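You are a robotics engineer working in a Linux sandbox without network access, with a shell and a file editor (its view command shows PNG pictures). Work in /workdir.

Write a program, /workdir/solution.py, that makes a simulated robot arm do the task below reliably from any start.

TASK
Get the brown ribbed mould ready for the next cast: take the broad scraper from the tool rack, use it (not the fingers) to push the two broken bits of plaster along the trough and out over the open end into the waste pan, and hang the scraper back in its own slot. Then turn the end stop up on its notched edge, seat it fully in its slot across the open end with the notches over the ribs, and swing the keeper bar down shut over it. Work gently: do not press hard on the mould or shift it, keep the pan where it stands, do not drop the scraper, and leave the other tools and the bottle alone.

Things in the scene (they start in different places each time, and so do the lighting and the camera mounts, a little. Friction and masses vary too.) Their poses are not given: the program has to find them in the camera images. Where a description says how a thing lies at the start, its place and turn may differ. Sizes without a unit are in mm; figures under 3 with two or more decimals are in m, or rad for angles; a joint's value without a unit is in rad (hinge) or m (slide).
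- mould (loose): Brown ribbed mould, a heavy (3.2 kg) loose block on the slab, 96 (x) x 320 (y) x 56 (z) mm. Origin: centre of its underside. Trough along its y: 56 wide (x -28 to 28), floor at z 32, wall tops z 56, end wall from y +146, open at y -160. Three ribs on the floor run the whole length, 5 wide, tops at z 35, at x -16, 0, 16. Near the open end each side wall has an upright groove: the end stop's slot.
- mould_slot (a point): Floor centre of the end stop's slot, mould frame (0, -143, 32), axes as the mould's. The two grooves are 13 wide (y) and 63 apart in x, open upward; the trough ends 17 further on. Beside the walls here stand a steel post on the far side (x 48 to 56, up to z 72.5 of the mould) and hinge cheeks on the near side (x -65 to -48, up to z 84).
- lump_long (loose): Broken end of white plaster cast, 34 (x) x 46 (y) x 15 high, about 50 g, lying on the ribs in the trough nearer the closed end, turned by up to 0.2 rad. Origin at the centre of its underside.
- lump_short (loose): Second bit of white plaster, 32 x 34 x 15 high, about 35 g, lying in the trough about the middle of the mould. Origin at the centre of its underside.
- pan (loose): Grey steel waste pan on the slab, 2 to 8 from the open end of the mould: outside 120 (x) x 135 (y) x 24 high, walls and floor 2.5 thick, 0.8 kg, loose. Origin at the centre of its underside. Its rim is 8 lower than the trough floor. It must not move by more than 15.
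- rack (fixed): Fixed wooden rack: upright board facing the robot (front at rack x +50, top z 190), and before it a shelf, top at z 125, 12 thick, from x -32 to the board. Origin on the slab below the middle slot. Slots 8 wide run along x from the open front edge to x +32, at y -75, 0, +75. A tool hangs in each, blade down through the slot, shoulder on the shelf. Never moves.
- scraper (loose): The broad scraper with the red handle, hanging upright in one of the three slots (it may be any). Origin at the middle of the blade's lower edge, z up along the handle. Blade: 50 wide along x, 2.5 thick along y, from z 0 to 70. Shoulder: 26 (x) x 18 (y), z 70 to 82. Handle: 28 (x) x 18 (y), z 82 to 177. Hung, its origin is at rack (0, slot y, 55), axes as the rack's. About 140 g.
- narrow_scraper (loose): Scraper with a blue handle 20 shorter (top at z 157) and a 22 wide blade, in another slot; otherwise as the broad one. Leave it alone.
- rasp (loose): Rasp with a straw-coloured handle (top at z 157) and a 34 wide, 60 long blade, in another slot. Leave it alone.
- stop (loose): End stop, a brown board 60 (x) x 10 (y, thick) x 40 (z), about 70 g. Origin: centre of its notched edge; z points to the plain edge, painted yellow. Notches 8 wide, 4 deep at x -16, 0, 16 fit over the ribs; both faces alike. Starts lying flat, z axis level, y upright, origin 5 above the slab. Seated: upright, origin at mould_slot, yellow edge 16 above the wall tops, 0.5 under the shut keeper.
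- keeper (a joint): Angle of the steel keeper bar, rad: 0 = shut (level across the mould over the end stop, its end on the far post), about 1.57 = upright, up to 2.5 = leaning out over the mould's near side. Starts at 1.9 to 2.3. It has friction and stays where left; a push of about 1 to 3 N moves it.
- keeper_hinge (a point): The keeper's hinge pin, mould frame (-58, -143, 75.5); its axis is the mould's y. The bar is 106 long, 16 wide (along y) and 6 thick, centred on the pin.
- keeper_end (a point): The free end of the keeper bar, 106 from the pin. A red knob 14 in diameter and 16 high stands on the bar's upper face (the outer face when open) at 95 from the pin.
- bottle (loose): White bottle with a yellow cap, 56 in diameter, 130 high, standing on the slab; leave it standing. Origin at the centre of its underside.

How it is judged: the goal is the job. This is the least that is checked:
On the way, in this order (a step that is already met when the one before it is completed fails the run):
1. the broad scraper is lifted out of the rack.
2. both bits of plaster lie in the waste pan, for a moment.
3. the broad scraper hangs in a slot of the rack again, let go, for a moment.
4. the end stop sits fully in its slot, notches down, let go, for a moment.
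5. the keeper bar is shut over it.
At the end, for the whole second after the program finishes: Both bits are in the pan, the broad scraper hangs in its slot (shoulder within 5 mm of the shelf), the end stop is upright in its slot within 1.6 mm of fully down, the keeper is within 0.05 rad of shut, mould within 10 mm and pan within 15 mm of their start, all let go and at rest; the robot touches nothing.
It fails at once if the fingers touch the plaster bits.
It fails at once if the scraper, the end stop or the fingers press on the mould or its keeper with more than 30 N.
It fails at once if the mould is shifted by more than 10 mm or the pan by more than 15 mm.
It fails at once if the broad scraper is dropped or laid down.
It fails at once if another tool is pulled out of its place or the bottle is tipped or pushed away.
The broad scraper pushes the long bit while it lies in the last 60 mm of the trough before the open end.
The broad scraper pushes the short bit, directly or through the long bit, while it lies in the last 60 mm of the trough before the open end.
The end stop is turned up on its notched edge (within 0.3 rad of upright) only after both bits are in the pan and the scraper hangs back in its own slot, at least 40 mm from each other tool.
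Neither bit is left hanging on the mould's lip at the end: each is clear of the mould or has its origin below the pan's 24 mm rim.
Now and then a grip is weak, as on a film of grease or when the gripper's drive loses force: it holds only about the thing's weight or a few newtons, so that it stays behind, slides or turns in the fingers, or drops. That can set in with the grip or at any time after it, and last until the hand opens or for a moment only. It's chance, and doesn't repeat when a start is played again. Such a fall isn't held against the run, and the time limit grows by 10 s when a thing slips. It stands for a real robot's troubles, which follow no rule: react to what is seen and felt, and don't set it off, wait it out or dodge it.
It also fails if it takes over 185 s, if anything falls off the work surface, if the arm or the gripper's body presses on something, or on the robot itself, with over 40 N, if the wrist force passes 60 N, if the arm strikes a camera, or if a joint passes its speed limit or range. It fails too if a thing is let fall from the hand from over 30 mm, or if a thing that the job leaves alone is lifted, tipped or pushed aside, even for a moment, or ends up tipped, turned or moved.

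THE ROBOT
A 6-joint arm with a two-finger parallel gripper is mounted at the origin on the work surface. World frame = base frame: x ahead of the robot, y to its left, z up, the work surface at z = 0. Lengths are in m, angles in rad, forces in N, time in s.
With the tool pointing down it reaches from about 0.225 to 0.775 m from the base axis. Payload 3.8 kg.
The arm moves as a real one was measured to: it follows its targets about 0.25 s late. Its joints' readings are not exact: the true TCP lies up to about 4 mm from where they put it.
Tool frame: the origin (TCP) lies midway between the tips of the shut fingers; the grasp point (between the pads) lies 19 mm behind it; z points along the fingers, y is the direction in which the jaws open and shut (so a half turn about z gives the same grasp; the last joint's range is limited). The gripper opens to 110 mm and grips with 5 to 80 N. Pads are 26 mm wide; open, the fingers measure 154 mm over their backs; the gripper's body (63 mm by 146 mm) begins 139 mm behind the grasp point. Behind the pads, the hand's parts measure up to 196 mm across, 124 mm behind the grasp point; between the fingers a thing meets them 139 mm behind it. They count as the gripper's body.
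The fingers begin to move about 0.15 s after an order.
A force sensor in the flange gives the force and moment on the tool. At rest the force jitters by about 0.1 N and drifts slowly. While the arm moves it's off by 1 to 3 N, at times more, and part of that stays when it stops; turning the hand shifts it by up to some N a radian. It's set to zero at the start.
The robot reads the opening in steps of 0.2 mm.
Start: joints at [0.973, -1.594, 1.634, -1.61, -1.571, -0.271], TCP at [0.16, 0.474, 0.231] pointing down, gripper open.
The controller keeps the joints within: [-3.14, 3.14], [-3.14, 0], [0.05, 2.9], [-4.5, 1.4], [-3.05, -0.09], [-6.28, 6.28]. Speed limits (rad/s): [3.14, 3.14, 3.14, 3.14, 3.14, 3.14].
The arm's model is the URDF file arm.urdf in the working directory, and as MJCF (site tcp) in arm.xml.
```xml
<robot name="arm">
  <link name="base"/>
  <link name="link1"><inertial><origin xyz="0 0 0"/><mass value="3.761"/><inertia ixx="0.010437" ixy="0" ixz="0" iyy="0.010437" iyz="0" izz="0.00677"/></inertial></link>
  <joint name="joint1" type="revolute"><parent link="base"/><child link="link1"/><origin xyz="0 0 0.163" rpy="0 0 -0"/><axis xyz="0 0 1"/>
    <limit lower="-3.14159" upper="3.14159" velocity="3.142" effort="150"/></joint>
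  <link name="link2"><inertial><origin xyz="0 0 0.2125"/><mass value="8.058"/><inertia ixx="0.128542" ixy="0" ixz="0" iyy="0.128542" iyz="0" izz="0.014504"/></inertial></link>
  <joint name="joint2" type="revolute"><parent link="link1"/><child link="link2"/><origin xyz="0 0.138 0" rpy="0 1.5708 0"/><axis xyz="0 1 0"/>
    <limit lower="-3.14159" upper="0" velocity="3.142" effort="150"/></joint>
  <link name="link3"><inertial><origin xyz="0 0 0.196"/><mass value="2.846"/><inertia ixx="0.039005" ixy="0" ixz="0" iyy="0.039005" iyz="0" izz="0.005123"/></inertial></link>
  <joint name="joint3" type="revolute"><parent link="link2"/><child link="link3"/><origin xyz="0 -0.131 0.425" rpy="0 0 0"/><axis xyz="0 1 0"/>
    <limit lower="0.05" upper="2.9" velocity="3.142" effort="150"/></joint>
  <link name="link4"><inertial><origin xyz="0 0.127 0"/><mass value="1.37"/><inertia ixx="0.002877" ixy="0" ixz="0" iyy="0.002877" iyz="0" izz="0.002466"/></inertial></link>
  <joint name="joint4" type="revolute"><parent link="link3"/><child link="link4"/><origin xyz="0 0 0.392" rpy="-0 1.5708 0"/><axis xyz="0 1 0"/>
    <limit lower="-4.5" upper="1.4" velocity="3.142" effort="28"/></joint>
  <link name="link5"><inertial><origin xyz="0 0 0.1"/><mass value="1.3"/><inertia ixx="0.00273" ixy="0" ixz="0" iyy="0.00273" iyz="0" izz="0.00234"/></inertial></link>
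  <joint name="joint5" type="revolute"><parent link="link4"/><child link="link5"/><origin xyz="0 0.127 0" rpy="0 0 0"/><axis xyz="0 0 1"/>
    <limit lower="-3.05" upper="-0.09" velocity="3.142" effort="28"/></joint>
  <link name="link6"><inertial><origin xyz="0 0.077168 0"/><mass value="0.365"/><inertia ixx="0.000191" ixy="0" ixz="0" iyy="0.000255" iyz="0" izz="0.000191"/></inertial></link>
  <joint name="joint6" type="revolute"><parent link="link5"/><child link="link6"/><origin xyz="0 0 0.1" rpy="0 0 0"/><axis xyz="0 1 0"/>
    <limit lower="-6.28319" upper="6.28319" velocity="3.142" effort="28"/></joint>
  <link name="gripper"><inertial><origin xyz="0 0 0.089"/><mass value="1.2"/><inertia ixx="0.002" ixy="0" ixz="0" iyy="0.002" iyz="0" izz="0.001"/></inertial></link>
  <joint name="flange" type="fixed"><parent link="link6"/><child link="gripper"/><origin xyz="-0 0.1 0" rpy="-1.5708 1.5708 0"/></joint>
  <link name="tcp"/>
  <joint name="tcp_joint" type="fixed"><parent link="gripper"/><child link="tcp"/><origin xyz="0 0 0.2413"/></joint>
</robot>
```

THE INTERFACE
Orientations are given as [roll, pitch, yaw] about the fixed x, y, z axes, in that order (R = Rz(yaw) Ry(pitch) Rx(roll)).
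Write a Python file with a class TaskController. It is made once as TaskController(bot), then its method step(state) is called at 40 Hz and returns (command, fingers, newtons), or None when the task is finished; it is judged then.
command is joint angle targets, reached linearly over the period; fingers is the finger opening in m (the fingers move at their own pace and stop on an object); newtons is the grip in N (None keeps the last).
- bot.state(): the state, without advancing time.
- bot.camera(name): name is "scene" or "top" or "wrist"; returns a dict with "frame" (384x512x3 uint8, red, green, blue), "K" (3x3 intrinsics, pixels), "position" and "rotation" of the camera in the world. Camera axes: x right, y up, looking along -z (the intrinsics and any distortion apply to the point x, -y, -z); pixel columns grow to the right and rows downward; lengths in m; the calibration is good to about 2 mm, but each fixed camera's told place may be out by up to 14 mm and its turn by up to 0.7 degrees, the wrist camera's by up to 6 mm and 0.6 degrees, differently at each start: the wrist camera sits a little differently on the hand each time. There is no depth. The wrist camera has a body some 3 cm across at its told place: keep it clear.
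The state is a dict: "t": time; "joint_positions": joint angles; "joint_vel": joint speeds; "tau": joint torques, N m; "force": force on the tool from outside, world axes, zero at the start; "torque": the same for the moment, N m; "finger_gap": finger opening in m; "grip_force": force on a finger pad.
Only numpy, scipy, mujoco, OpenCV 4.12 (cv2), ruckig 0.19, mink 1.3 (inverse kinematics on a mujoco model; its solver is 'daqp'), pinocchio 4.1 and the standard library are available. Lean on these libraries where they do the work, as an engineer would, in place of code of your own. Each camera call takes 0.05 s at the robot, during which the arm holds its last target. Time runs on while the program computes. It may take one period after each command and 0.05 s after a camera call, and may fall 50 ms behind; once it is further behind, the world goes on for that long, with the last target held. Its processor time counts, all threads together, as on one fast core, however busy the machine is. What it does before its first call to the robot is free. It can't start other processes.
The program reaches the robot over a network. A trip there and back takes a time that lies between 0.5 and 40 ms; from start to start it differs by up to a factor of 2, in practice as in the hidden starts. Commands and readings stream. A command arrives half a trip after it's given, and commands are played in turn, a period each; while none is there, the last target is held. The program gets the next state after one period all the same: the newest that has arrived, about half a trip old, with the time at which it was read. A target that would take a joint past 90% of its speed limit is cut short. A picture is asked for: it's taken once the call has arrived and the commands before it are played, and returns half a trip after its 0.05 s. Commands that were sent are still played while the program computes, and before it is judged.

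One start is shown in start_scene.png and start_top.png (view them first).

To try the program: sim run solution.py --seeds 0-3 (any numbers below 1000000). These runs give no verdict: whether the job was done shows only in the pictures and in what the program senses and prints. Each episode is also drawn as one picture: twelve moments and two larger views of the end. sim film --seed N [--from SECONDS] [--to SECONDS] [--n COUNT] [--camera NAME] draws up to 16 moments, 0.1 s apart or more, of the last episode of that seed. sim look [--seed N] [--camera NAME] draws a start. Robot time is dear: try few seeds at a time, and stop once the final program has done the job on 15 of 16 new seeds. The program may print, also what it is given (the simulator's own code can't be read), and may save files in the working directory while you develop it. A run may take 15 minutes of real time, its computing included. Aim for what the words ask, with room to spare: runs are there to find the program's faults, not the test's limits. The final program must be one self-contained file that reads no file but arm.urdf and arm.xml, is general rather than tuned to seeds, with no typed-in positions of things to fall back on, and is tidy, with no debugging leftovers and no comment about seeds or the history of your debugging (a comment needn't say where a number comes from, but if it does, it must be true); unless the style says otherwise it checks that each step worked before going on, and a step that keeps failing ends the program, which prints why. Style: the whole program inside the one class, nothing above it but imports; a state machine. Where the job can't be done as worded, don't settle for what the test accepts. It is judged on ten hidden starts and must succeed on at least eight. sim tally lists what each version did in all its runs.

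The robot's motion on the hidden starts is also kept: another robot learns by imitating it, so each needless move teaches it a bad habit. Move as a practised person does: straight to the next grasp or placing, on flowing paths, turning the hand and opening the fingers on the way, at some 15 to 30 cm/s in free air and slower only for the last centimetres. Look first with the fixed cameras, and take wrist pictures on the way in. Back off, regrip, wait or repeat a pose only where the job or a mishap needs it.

```bash
cd /workdir; ls -la; cat arm.xml; sim --help; nproc
```

View /workdir/start_scene.png

View /workdir/start_top.png

```text
total 524
drwxr-xr-x  3 agent agent   4096 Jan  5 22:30 .
drwxr-xr-x 23 root  root    4096 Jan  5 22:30 ..
-rw-r--r--  1 agent agent   2853 Jan  1  1970 arm.urdf
-rw-r--r--  1 agent agent   1907 Jan  1  1970 arm.xml
drwxr-xr-x  2 agent agent   4096 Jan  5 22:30 pics
-rw-r--r--  1 agent agent 279868 Jan  1  1970 start_scene.png
-rw-r--r--  1 agent agent 229979 Jan  1  1970 start_top.png
<mujoco model="arm">
  <compiler angle="radian" eulerseq="XYZ"/>
  <worldbody>
    <body name="link1" pos="0 0 0.163" euler="0 0 -0">
      <joint name="joint1" axis="0 0 1" range="-3.14159 3.14159" armature="2.93"/>
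      <inertial pos="0 0 0" mass="3.761" fullinertia="0.010437 0.010437 0.00677 0 0 0"/>
      <body name="link2" pos="0 0.138 0" euler="0 1.5708 0">
        <joint name="joint2" axis="0 1 0" range="-3.14159 0" armature="2.94"/>
        <inertial pos="0 0 0.2125" mass="8.058" fullinertia="0.128542 0.128542 0.014504 0 0 0"/>
        <body name="link3" pos="0 -0.131 0.425" euler="0 0 0">
          <joint name="joint3" axis="0 1 0" range="0.05 2.9" armature="2.6"/>
          <inertial pos="0 0 0.196" mass="2.846" fullinertia="0.039005 0.039005 0.005123 0 0 0"/>
          <body name="link4" pos="0 0 0.392" euler="-0 1.5708 0">
            <joint name="joint4" axis="0 1 0" range="-4.5 1.4" armature="0.307"/>
            <inertial pos="0 0.127 0" mass="1.37" fullinertia="0.002877 0.002877 0.002466 0 0 0"/>
            <body name="link5" pos="0 0.127 0" euler="0 0 0">
              <joint name="joint5" axis="0 0 1" range="-3.05 -0.09" armature="0.302"/>
              <inertial pos="0 0 0.1" mass="1.3" fullinertia="0.00273 0.00273 0.00234 0 0 0"/>
              <body name="link6" pos="0 0 0.1" euler="0 0 0">
                <joint name="joint6" axis="0 1 0" range="-6.28319 6.28319" armature="0.292"/>
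                <inertial pos="0 0.077168 0" mass="0.365" fullinertia="0.000191 0.000255 0.000191 0 0 0"/>
                <body name="gripper" pos="-0 0.1 0" euler="-1.5708 1.5708 0">
                  <inertial pos="0 0 0.089" mass="1.2" diaginertia="0.002 0.002 0.001"/>
                  <site name="tcp" pos="0 0 0.2413"/>
                </body>
              </body>
            </body>
          </body>
        </body>
      </body>
    </body>
  </worldbody>
</mujoco>usage: sim [-h] {run,look,film,tally} ...

positional arguments:
  {run,look,film,tally}

options:
  -h, --help            show this help message and exit
4
```

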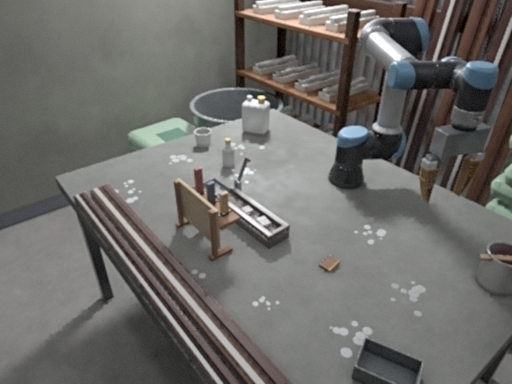

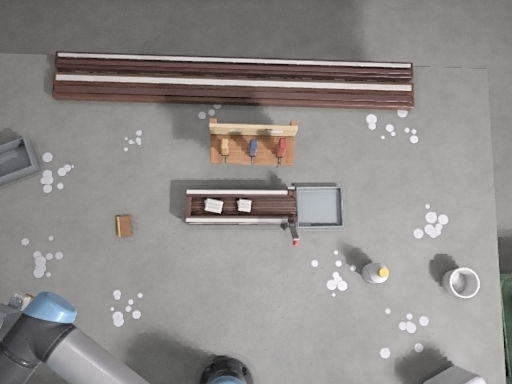

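```bash
cd /workdir; for c in run look film tally; do sim $c --help; done; ls pics; which python python3; python3 -c "import cv2,mujoco,scipy,matplotlib;print(cv2.__version__,mujoco.__version__)"; sim tally
```

```bash
cd /workdir; for s in 1 2 3 4 5 6; do sim look --seed $s --camera top; done; sim look --seed 1 --camera wrist; ls pics
```

```text
usage: sim run [-h] [--seeds SEEDS] [--film] program

positional arguments:
  program

options:
  -h, --help     show this help message and exit
  --seeds SEEDS
  --film
usage: sim look [-h] [--seed SEED] [--camera CAMERA]

options:
  -h, --help       show this help message and exit
  --seed SEED
  --camera CAMERA
usage: sim film [-h] [--seed SEED] [--from START] [--to STOP] [--n N]
                [--camera CAMERA]

options:
  -h, --help       show this help message and exit
  --seed SEED
  --from START
  --to STOP
  --n N
  --camera CAMERA
usage: sim tally [-h] [program]

positional arguments:
  program

options:
  -h, --help  show this help message and exit
/bin/python
/bin/python3
no runs yet
Traceback (most recent call last):
  File "<string>", line 1, in <module>
    import cv2,mujoco,scipy,matplotlib;print(cv2.__version__,mujoco.__version__)
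    ^^^^^^^^^^^^^^^^^^^^^^^^^^^^^^^^^^
ModuleNotFoundError: No module named 'matplotlib'
```

```text
picture: /workdir/pics/look_1.png
picture: /workdir/pics/look_2.png
picture: /workdir/pics/look_3.png
picture: /workdir/pics/look_4.png
picture: /workdir/pics/look_5.png
picture: /workdir/pics/look_6.png
picture: /workdir/pics/look_7.png
look_1.png
look_2.png
look_3.png
look_4.png
look_5.png
look_6.png
look_7.png
```

```bash
cd /workdir; python -c "
import cv2,numpy as np
ims=[cv2.imread(f'pics/look_{i}.png') for i in range(1,7)]
print(ims[0].shape)
cv2.imwrite('m.png',np.vstack([np.hstack(ims[:3]),np.hstack(ims[3:])]))"
```

View /workdir/m.png

View /workdir/pics/look_7.png

```text
(384, 512, 3)
```

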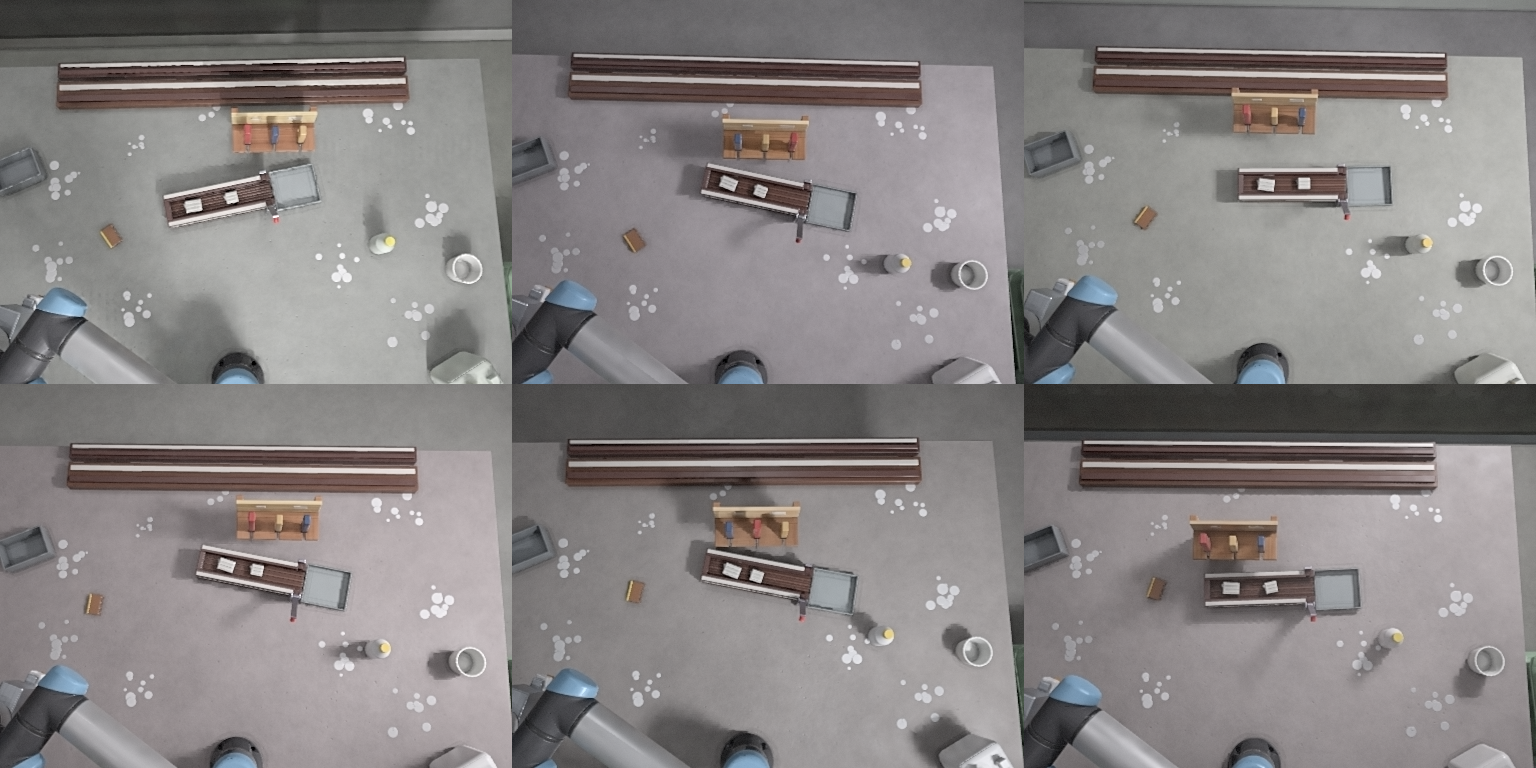

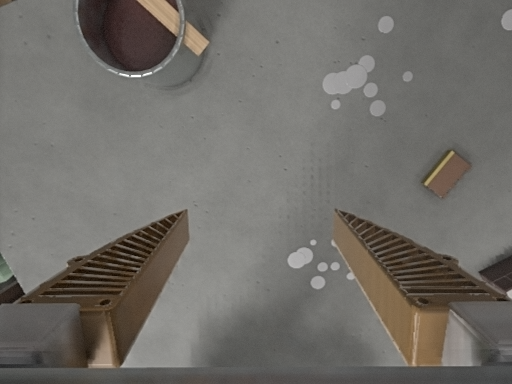

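```bash
cd /workdir; mkdir -p data; cat > probe0.py <<'E'
import numpy as np, pickle, time, os
class TaskController:
    def __init__(s,bot): s.bot=bot
    def step(s,st):
        d={n:s.bot.camera(n) for n in('top','scene','wrist')}
        d['st']=st
        tag='%d'%(time.time()*1000)
        pickle.dump(d,open(f'data/start_{tag}.pkl','wb'))
        print(tag,st, s.bot.state()['t'])
        for n in('top','scene','wrist'):
            print(n,{k:v for k,v in d[n].items() if k!='frame'})
        return None
E
time sim run probe0.py --seeds 1-2; ls data pics; sim tally
```

```text
seed 1: ran (1.52 s)
  peaks (forces smoothed over 0.04 s; joint_speed as a share of its limit): {'wrist_N': 0.03, 'joint_speed': 0.0}
  printed:
    1799188286370 {'t': 0.0, 'joint_positions': array([ 0.972696, -1.594296,  1.6338  , -1.610304, -1.5708  , -0.271296]), 'joint_vel': array([-0.0004156 ,  0.00023597, -0.0027074 ,  0.00034147,  0.00144917,
            0.00213487]), 'tau': array([  0.05662238, -23.34062831, -24.52957749,  -2.86344069,
             0.05339759,   0.05100983]), 'force': array([0., 0., 0.]), 'torque': array([0.00565097, 0.00376709, 0.00212935]), 'grip_force': 0.0, 'finger_gap': 0.11056400000000001} 0.2167
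    top {'K': array([[482.67452107,   0.        , 245.17046376],
           [  0.        , 482.67452107, 197.3111705 ],
           [  0.        ,   0.        ,   1.        ]]), 'position': array([ 0.26587324, -0.02160759,  1.45143624]), 'rotation': array([ 0.17206059,  0.01010199, -1.59042102])}
    scene {'K': array([[401.34742373,   0.        , 253.37283994],
           [  0.        , 401.34742373, 192.57169083],
           [  0.        ,   0.        ,   1.        ]]), 'position': array([1.20054465, 0.86178979, 0.90718136]), 'rotation': array([ 0.94708255, -0.00738854,  2.47242968])}
    wrist {'K': array([[306.0739669 ,   0.        , 258.13191654],
           [  0.        , 306.0739669 , 188.73885348],
           [  0.        ,   0.        ,   1.        ]]), 'position': array([0.18057655, 0.55070304, 0.45187758]), 'rotation': array([-0.24253658, -0.00052408, -0.32697932])}
seed 2: ran (1.53 s)
  peaks (forces smoothed over 0.04 s; joint_speed as a share of its limit): {'wrist_N': 0.03, 'joint_speed': 0.0}
  printed:
    1799188286531 {'t': 0.0, 'joint_positions': array([ 0.972708, -1.594296,  1.633812, -1.610304, -1.570812, -0.271284]), 'joint_vel': array([-0.00067138, -0.00104459,  0.00034833,  0.00116685,  0.00045535,
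           -0.00116288]), 'tau': array([ 4.49482219e-02, -2.33888815e+01, -2.45588101e+01, -2.87266145e+00,
           -2.12630653e-03, -3.93988074e-02]), 'force': array([0., 0., 0.]), 'torque': array([-8.67487376e-05,  8.20961882e-04,  6.19081980e-04]), 'grip_force': 0.0, 'finger_gap': 0.11056400000000001} 0.225
    top {'K': array([[482.67452107,   0.        , 245.17046376],
           [  0.        , 482.67452107, 197.3111705 ],
           [  0.        ,   0.        ,   1.        ]]), 'position': array([ 0.28431577, -0.00847812,  1.46568363]), 'rotation': array([ 0.17190787, -0.02185276, -1.55766221])}
    scene {'K': array([[401.34742373,   0.        , 253.37283994],
           [  0.        , 401.34742373, 192.57169083],
           [  0.        ,   0.        ,   1.        ]]), 'position': array([1.21103505, 0.89346953, 0.93105513]), 'rotation': array([0.94801555, 0.01740728, 2.47601436])}
    wrist {'K': array([[306.0739669 ,   0.        , 258.13191654],
           [  0.        , 306.0739669 , 188.73885348],
           [  0.        ,   0.        ,   1.        ]]), 'position': array([0.18057155, 0.55070404, 0.45187628]), 'rotation': array([-0.24253658, -0.00052408, -0.32697932])}
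2 run
data:
start_1799188286370.pkl
start_1799188286531.pkl

pics:
look_1.png
look_2.png
look_3.png
look_4.png
look_5.png
look_6.png
look_7.png
version 1, probe0.py: 2 runs, on seeds 1-2; peak wrist force 0 N, highest fall 0 mm, largest shift of a thing to be left alone 0 mm
The program as it stands hasn't run.

real	0m2.064s
user	0m0.031s
sys	0m0.010s
```

```bash
cd /workdir; rm data/*; sed -i '/print(n,/d;/for n in(.top.,.scene.,.wrist.):$/d;s/print(tag,st.*/print(tag)/' probe0.py; sim run probe0.py --seeds 0-23 | grep -c ran; i=0; for f in data/start_1*.pkl; do mv $f data/s$i.pkl; i=$((i+1)); done
cat > kin.py <<'E'
import mujoco,numpy as np,pickle,cv2
from scipy.spatial.transform import Rotation as R
np.set_printoptions(precision=4,suppress=True,linewidth=160)
m=mujoco.MjModel.from_xml_path('arm.xml');d=mujoco.MjData(m)
def fk(q):
    d.qpos[:]=q;mujoco.mj_kinematics(m,d);T=np.eye(4);T[:3,:3]=d.site_xmat[0].reshape(3,3);T[:3,3]=d.site_xpos[0];return T
def camT(c):
    T=np.eye(4);T[:3,:3]=R.from_euler('xyz',c['rotation']).as_matrix()@np.diag([1,-1,-1]);T[:3,3]=c['position'];return T
E
python -c "
from kin import *
for s in (1,2,3):
  D=pickle.load(open(f'data/s{s}.pkl','rb'));T=fk(D['st']['joint_positions']);print(T);print(np.linalg.inv(T)@camT(D['wrist']))
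D=pickle.load(open(f'data/s1.pkl','rb'))
a=cv2.resize(D['scene']['frame'][40:230,380:512,::-1],None,fx=4,fy=4,interpolation=cv2.INTER_CUBIC)
b=cv2.resize(D['scene']['frame'][110:300,150:370,::-1],None,fx=4,fy=4,interpolation=cv2.INTER_CUBIC)
cv2.imwrite('m.png',np.hstack([a,b]))
ims=[pickle.load(open(f'data/s{s}.pkl','rb'))['top']['frame'][80:290,60:440,::-1] for s in range(24)]
cv2.imwrite('m2.png',np.vstack([np.hstack(ims[i:i+4]) for i in range(0,24,4)]))
"
```

View /workdir/m.png

View /workdir/m2.png

```text
24
[[-0.321  -0.9471 -0.      0.1605]
 [-0.9471  0.321  -0.      0.4735]
 [ 0.      0.     -1.      0.2311]
 [ 0.      0.      0.      1.    ]]
[[ 0.0002  0.9707  0.2402 -0.0795]
 [-1.      0.0003 -0.0005  0.0058]
 [-0.0005 -0.2402  0.9707 -0.2208]
 [ 0.      0.      0.      1.    ]]
[[-0.321  -0.9471 -0.      0.1605]
 [-0.9471  0.321   0.      0.4735]
 [ 0.      0.     -1.      0.2311]
 [ 0.      0.      0.      1.    ]]
[[ 0.0002  0.9707  0.2402 -0.0795]
 [-1.      0.0003 -0.0005  0.0057]
 [-0.0005 -0.2402  0.9707 -0.2208]
 [ 0.      0.      0.      1.    ]]
[[-0.321  -0.9471 -0.      0.1605]
 [-0.9471  0.321  -0.      0.4735]
 [ 0.      0.     -1.      0.2311]
 [ 0.      0.      0.      1.    ]]
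[[ 0.0002  0.9707  0.2402 -0.0795]
 [-1.      0.0003 -0.0005  0.0057]
 [-0.0005 -0.2402  0.9707 -0.2208]
 [ 0.      0.      0.      1.    ]]
```

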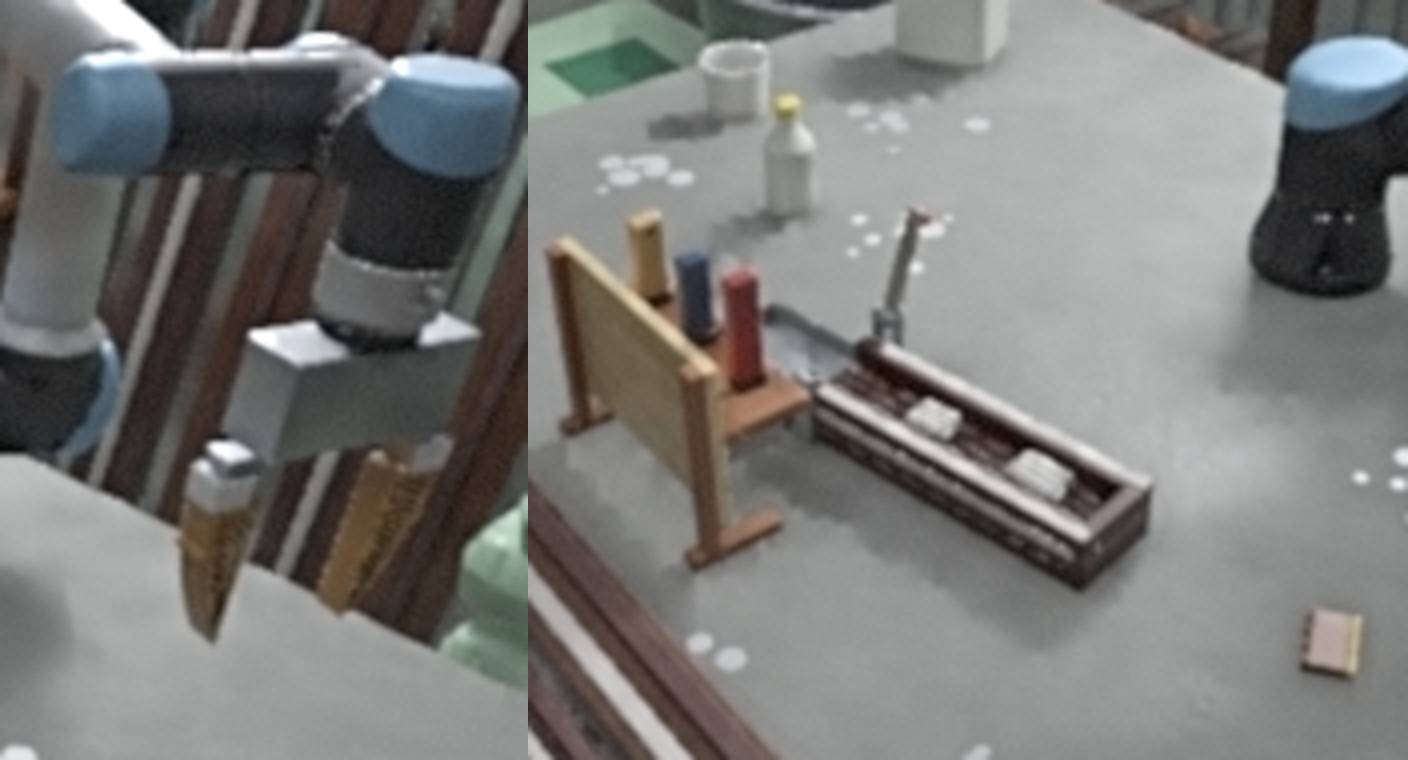

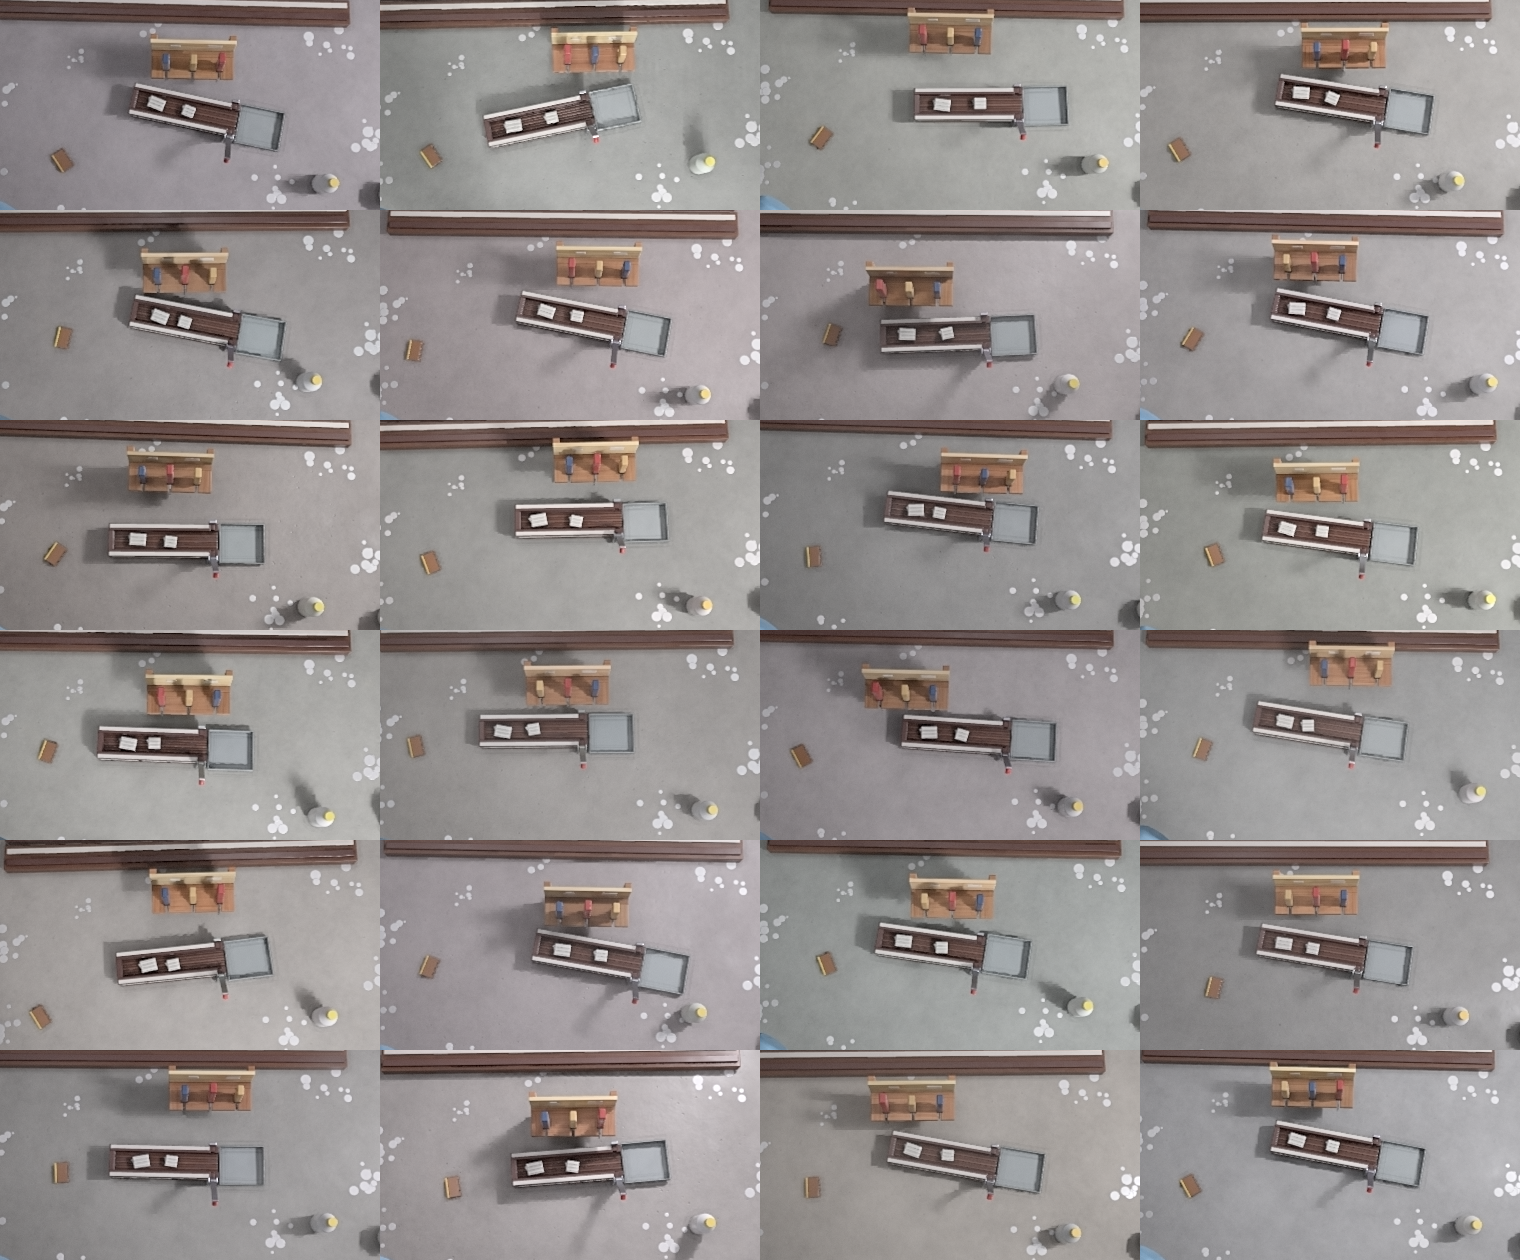

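```bash
cd /workdir; python -c "
from kin import *
ims=[cv2.resize(pickle.load(open(f'data/s{s}.pkl','rb'))['wrist']['frame'][180:,:,::-1],None,fx=1.6,fy=1.6,interpolation=cv2.INTER_CUBIC) for s in range(8)]
cv2.imwrite('m.png',np.vstack([np.hstack(ims[i:i+2]) for i in range(0,8,2)]))
D=pickle.load(open('data/s2.pkl','rb'));c=D['top'];T=camT(c)
def bp(u,v,z):
  r=T[:3,:3]@np.linalg.solve(c['K'],[u,v,1]);return T[:3,3]+r*(z-T[2,3])/r[2]
print('mould',bp(969-760+60,104+80,.056),'red',bp(923-760+60,32+80,.232),'stop',bp(821-760+60,138+80,.01))
"
```

View /workdir/m.png

```text
mould [ 0.5393 -0.0888  0.056 ] red [0.6994 0.0441 0.232 ] stop [0.4324 0.3552 0.01  ]
```

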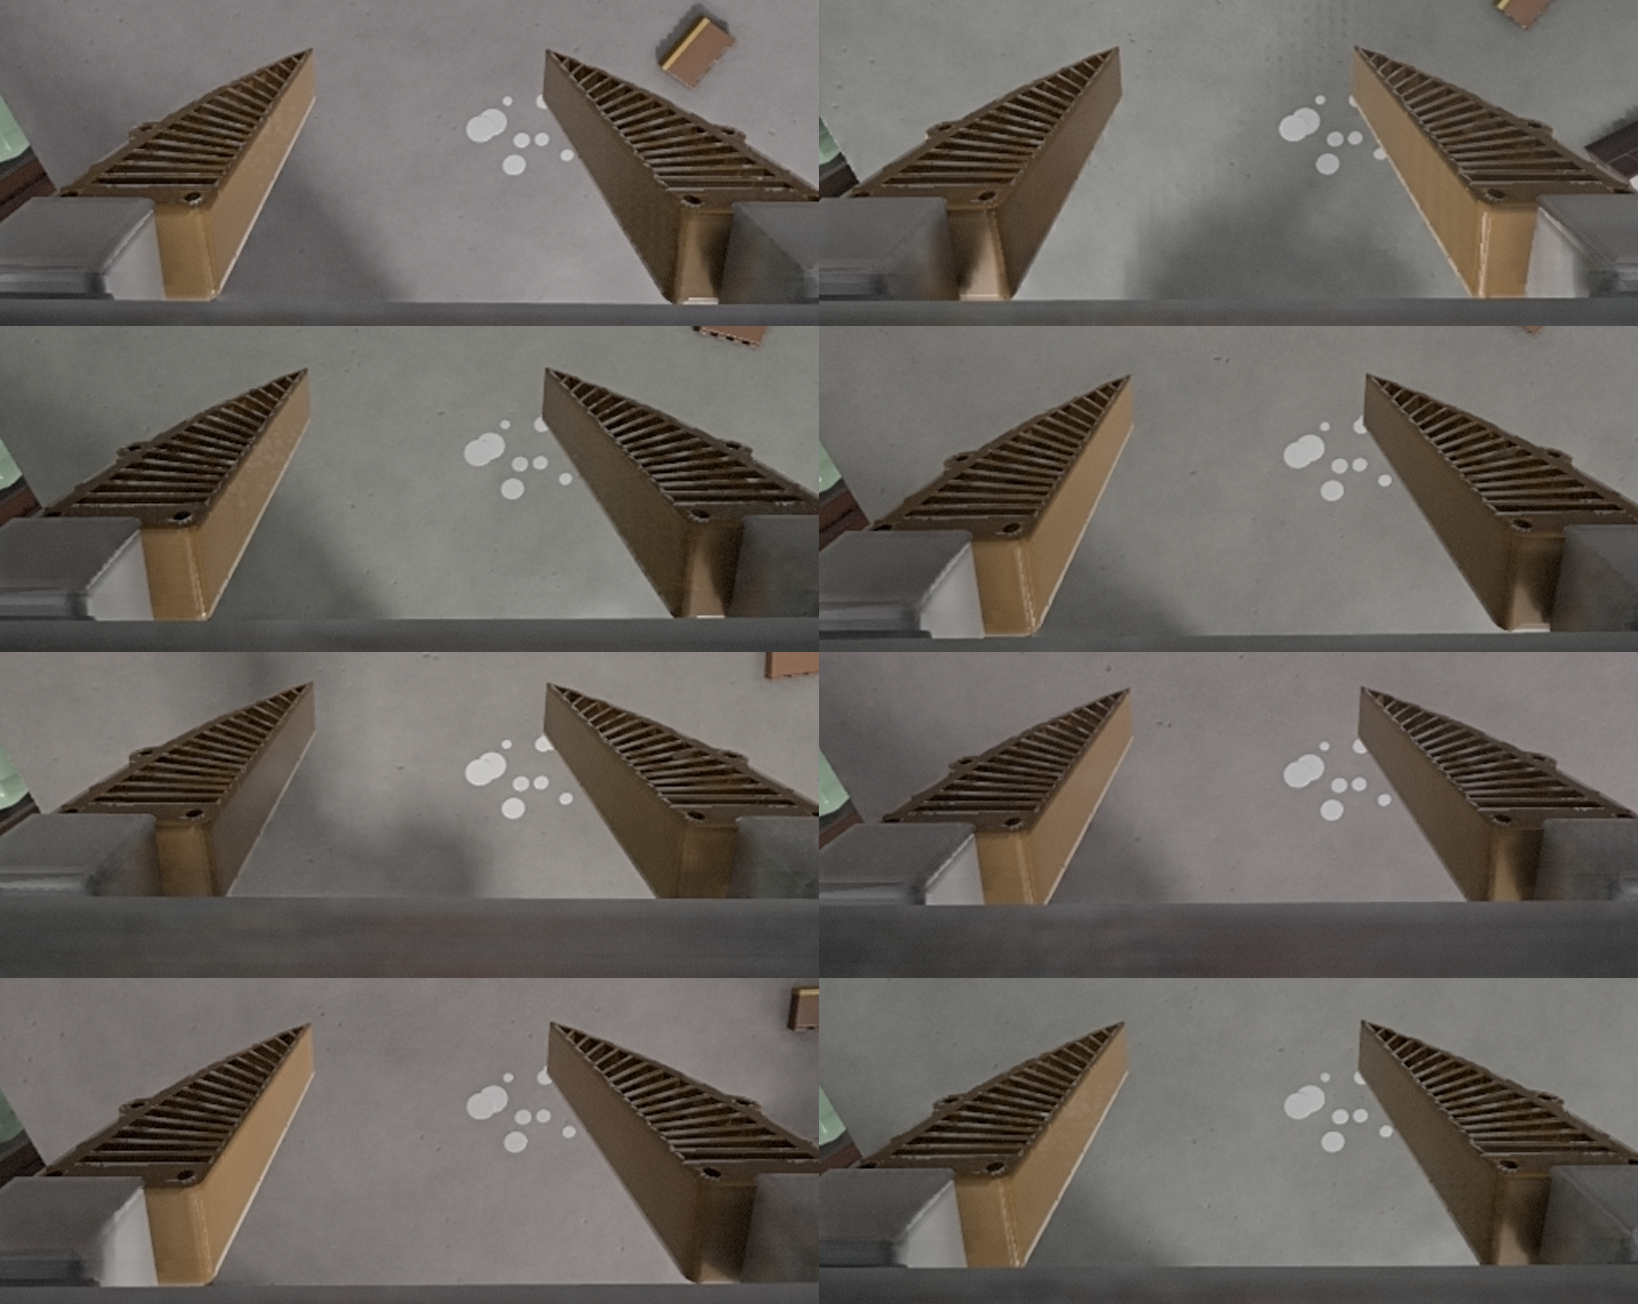

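```bash
cd /workdir; cat > probe1.py <<'E'
import numpy as np, pickle, time, mujoco, mink, ruckig
from scipy.spatial.transform import Rotation as R
class TaskController:
    def __init__(s,bot):
        s.bot=bot; s.m=mujoco.MjModel.from_xml_path('arm.xml'); s.c=mink.Configuration(s.m)
        s.task=mink.FrameTask('tcp','site',1.,.3); s.g=s.run(); s.gap=.11; s.log=[]; s.pics=[]
    def ik(s,p):
        Rm=R.from_euler('ZY',p[3:]).as_matrix()@np.diag([-1,1,-1.])
        s.task.set_target(mink.SE3.from_rotation_and_translation(mink.SO3.from_matrix(Rm),p[:3]))
        for _ in range(2): s.c.integrate_inplace(mink.solve_ik(s.c,[s.task],1.,'daqp',damping=1e-9),1.)
    def step(s,st):
        s.st=st
        try: next(s.g)
        except StopIteration:
            pickle.dump((s.log,s.pics),open('data/p1.pkl','wb')); return None
        s.log.append((st,s.c.q.copy()))
        return s.c.q.copy(),s.gap,20
    def pic(s,tag): a=s.st; c=s.bot.camera('wrist'); s.pics.append((tag,c,a,s.bot.state()))
    def go(s,p,v=.25,guard=None,pics=False):
        o=ruckig.Ruckig(5,.025);i=ruckig.InputParameter(5);out=ruckig.OutputParameter(5)
        i.current_position=s.p;i.target_position=p;i.max_velocity=[v]*3+[1.3]*2;i.max_acceleration=[.8]*3+[3]*2;i.max_jerk=[5]*3+[20]*2
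        f0=s.st['force'].copy();k=0
        while True:
            r=o.update(i,out);out.pass_to_input(i);s.p=np.array(out.new_position);s.ik(s.p);yield
            k+=1
            if pics and k%15==0: s.pic('mv')
            if r!=ruckig.Result.Working: break
            if guard and s.st['force'][2]-f0[2]>guard: print('touch',s.st['t'],s.p);break
    def wait(s,n):
        for _ in range(n): yield
    def run(s):
        s.c.update(s.st['joint_positions']); s.p=np.array([.1605,.4735,.2311,1.244])
        s.pic('start')
        for k,p in enumerate([[.55,.1,.3,.3,0],[.68,.044,.3,0,0],[.70,.044,.255,0,0],[.54,0,.2,0,0],[.54,-.1,.2,0,0],[.54,-.23,.21,0,0]]):
            yield from s.go(p,pics=k in(3,4,5)); yield from s.wait(20); s.pic('a')
        s.gap=.02
        for p in [[.54,-.23,.11,0,0],[.54,-.1,.1,0,0],[.54,-.1,.25,-1.57,-.3],[.5,-.1,.26,1.57,0],[.45,-.1,.27,0,-.5],[.43,.355,.1,0,0],[.43,.355,.06,-1.,-.78]]:
            yield from s.go(p); yield from s.wait(20); s.pic('b')
        s.gap=.08
        yield from s.go([.43,.27,.02,-1.57,-.785]); yield from s.wait(20); s.pic('c')
        yield from s.go([.43,.27,0.002,-1.57,-.785],v=.005,guard=2); yield from s.wait(15); s.pic('c')
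        yield from s.go([.43,.27,.03,-1.57,-.785]);s.gap=0
        yield from s.go([.43,.27,.009,-1.57,0]); yield from s.wait(20); s.pic('c')
        yield from s.go([.43,.27,-.006,-1.57,0],v=.005,guard=2); yield from s.wait(15); s.pic('c')
        yield from s.go([.43,.27,.03,-1.57,0])
E
sim run probe1.py --seeds 2; python -c "
from kin import *
log,pics=pickle.load(open('data/p1.pkl','rb'))
X=np.linalg.inv(fk(pics[0][2]['joint_positions']))@camT(pics[0][1])
for i,(t,c,a,b) in enumerate(pics): print(i,t,a['t'],b['t'],(camT(c)@np.linalg.inv(X))[:3,3],fk(a['joint_positions'])[:3,3],fk(b['joint_positions'])[:3,3],b['finger_gap'])
ims=[c['frame'][...,::-1] for t,c,a,b in pics if t!='mv'][1:17]
cv2.imwrite('m.png',np.vstack([np.hstack(ims[i:i+4]) for i in range(0,16,4)]))
"
```

View /workdir/m.png

```text
seed 2: ran (39.07 s, 0.05 s of it while the program computed)
  peaks (forces smoothed over 0.04 s; joint_speed as a share of its limit): {'wrist_N': 15.95, 'joint_speed': 0.59}
  printed:
    touch 31.6167 [ 0.43        0.27        0.00578311 -1.57       -0.785     ]
    touch 36.65 [ 4.30000000e-01  2.70000000e-01 -2.09188612e-03 -1.57000000e+00
     -3.82751167e-16]
seed 2 drawn, picture: /workdir/pics/film_27_2.png
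1 run
0 start 0.0 0.0667 [0.1605 0.4735 0.2311] [0.1605 0.4735 0.2311] [0.1605 0.4735 0.2311] 0.11056400000000001
1 a 2.6167 2.7 [0.5497 0.1003 0.2999] [0.5497 0.1004 0.2999] [0.5498 0.1002 0.2999] 0.109931
2 a 4.2 4.2833 [0.6797 0.0442 0.3   ] [0.6796 0.0442 0.3   ] [0.6798 0.0441 0.3   ] 0.109931
3 a 5.4583 5.5333 [0.6999 0.044  0.2552] [0.6998 0.044  0.2553] [0.6999 0.044  0.2552] 0.109931
4 mv 5.9083 5.9917 [0.6939 0.0401 0.2505] [0.6955 0.0409 0.2515] [0.6886 0.0379 0.248 ] 0.109931
5 mv 6.3667 6.45 [0.6285 0.0231 0.2306] [0.634  0.0242 0.2319] [0.6153 0.0204 0.2274] 0.109931
6 mv 6.825 6.9 [0.5536 0.0057 0.2076] [0.5561 0.0066 0.2089] [0.5496 0.0041 0.2056] 0.109931
7 a 7.4 7.4833 [0.5402 0.0001 0.2001] [0.5402 0.0001 0.2001] [0.5401 0.     0.2001] 0.109931
8 mv 7.8583 7.9417 [ 0.54   -0.0063  0.2   ] [ 0.54   -0.0046  0.2   ] [ 0.5401 -0.0116  0.2   ] 0.109931
9 mv 8.3167 8.4 [ 0.5405 -0.0659  0.2   ] [ 0.5405 -0.0617  0.2   ] [ 0.5405 -0.0748  0.2   ] 0.109931
10 a 9.05 9.1333 [ 0.54   -0.0998  0.2   ] [ 0.54   -0.0998  0.2   ] [ 0.54   -0.0999  0.2   ] 0.109931
11 mv 9.5083 9.5833 [ 0.54   -0.1062  0.2013] [ 0.54   -0.1046  0.2011] [ 0.5401 -0.1107  0.2018] 0.109931
12 mv 9.9583 10.0417 [ 0.5407 -0.1713  0.2054] [ 0.5407 -0.166   0.2051] [ 0.5407 -0.1834  0.206 ] 0.109931
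13 a 10.7917 10.875 [ 0.54   -0.2298  0.2099] [ 0.54   -0.2297  0.2099] [ 0.54   -0.2299  0.21  ] 0.109931
14 b 12.275 12.35 [ 0.54   -0.23    0.1103] [ 0.54   -0.23    0.1103] [ 0.54   -0.23    0.1102] 0.020045
15 b 13.85 13.9333 [ 0.54   -0.1003  0.1   ] [ 0.54   -0.1004  0.1001] [ 0.54   -0.1002  0.1   ] 0.020045
16 b 16.2333 16.3167 [ 0.54   -0.1     0.2498] [ 0.54   -0.1     0.2497] [ 0.54   -0.1     0.2499] 0.020045
17 b 19.8167 19.8917 [ 0.5001 -0.1     0.26  ] [ 0.5001 -0.1     0.26  ] [ 0.5  -0.1   0.26] 0.020045
18 b 22.1917 22.275 [ 0.4501 -0.1     0.27  ] [ 0.4501 -0.1     0.27  ] [ 0.4501 -0.1     0.27  ] 0.020045
19 b 25.075 25.1583 [0.4301 0.3547 0.1002] [0.4301 0.3546 0.1003] [0.43   0.3548 0.1001] 0.020045
20 b 27.0333 27.1083 [0.43  0.355 0.06 ] [0.43   0.355  0.0601] [0.43  0.355 0.06 ] 0.020045
21 c 28.6583 28.7417 [0.43   0.2702 0.0201] [0.43   0.2703 0.0201] [0.43   0.2701 0.0201] 0.079969
22 c 31.9917 32.075 [0.4302 0.27   0.0063] [0.4302 0.27   0.0063] [0.4302 0.27   0.0063] 0.079969
23 c 34.325 34.4 [0.43  0.27  0.009] [0.43   0.2699 0.0091] [0.43  0.27  0.009] 0.000422
24 c 37.025 37.1083 [ 0.4303  0.2701 -0.0014] [ 0.4303  0.2701 -0.0014] [ 0.4303  0.2701 -0.0014] 0.000422
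```

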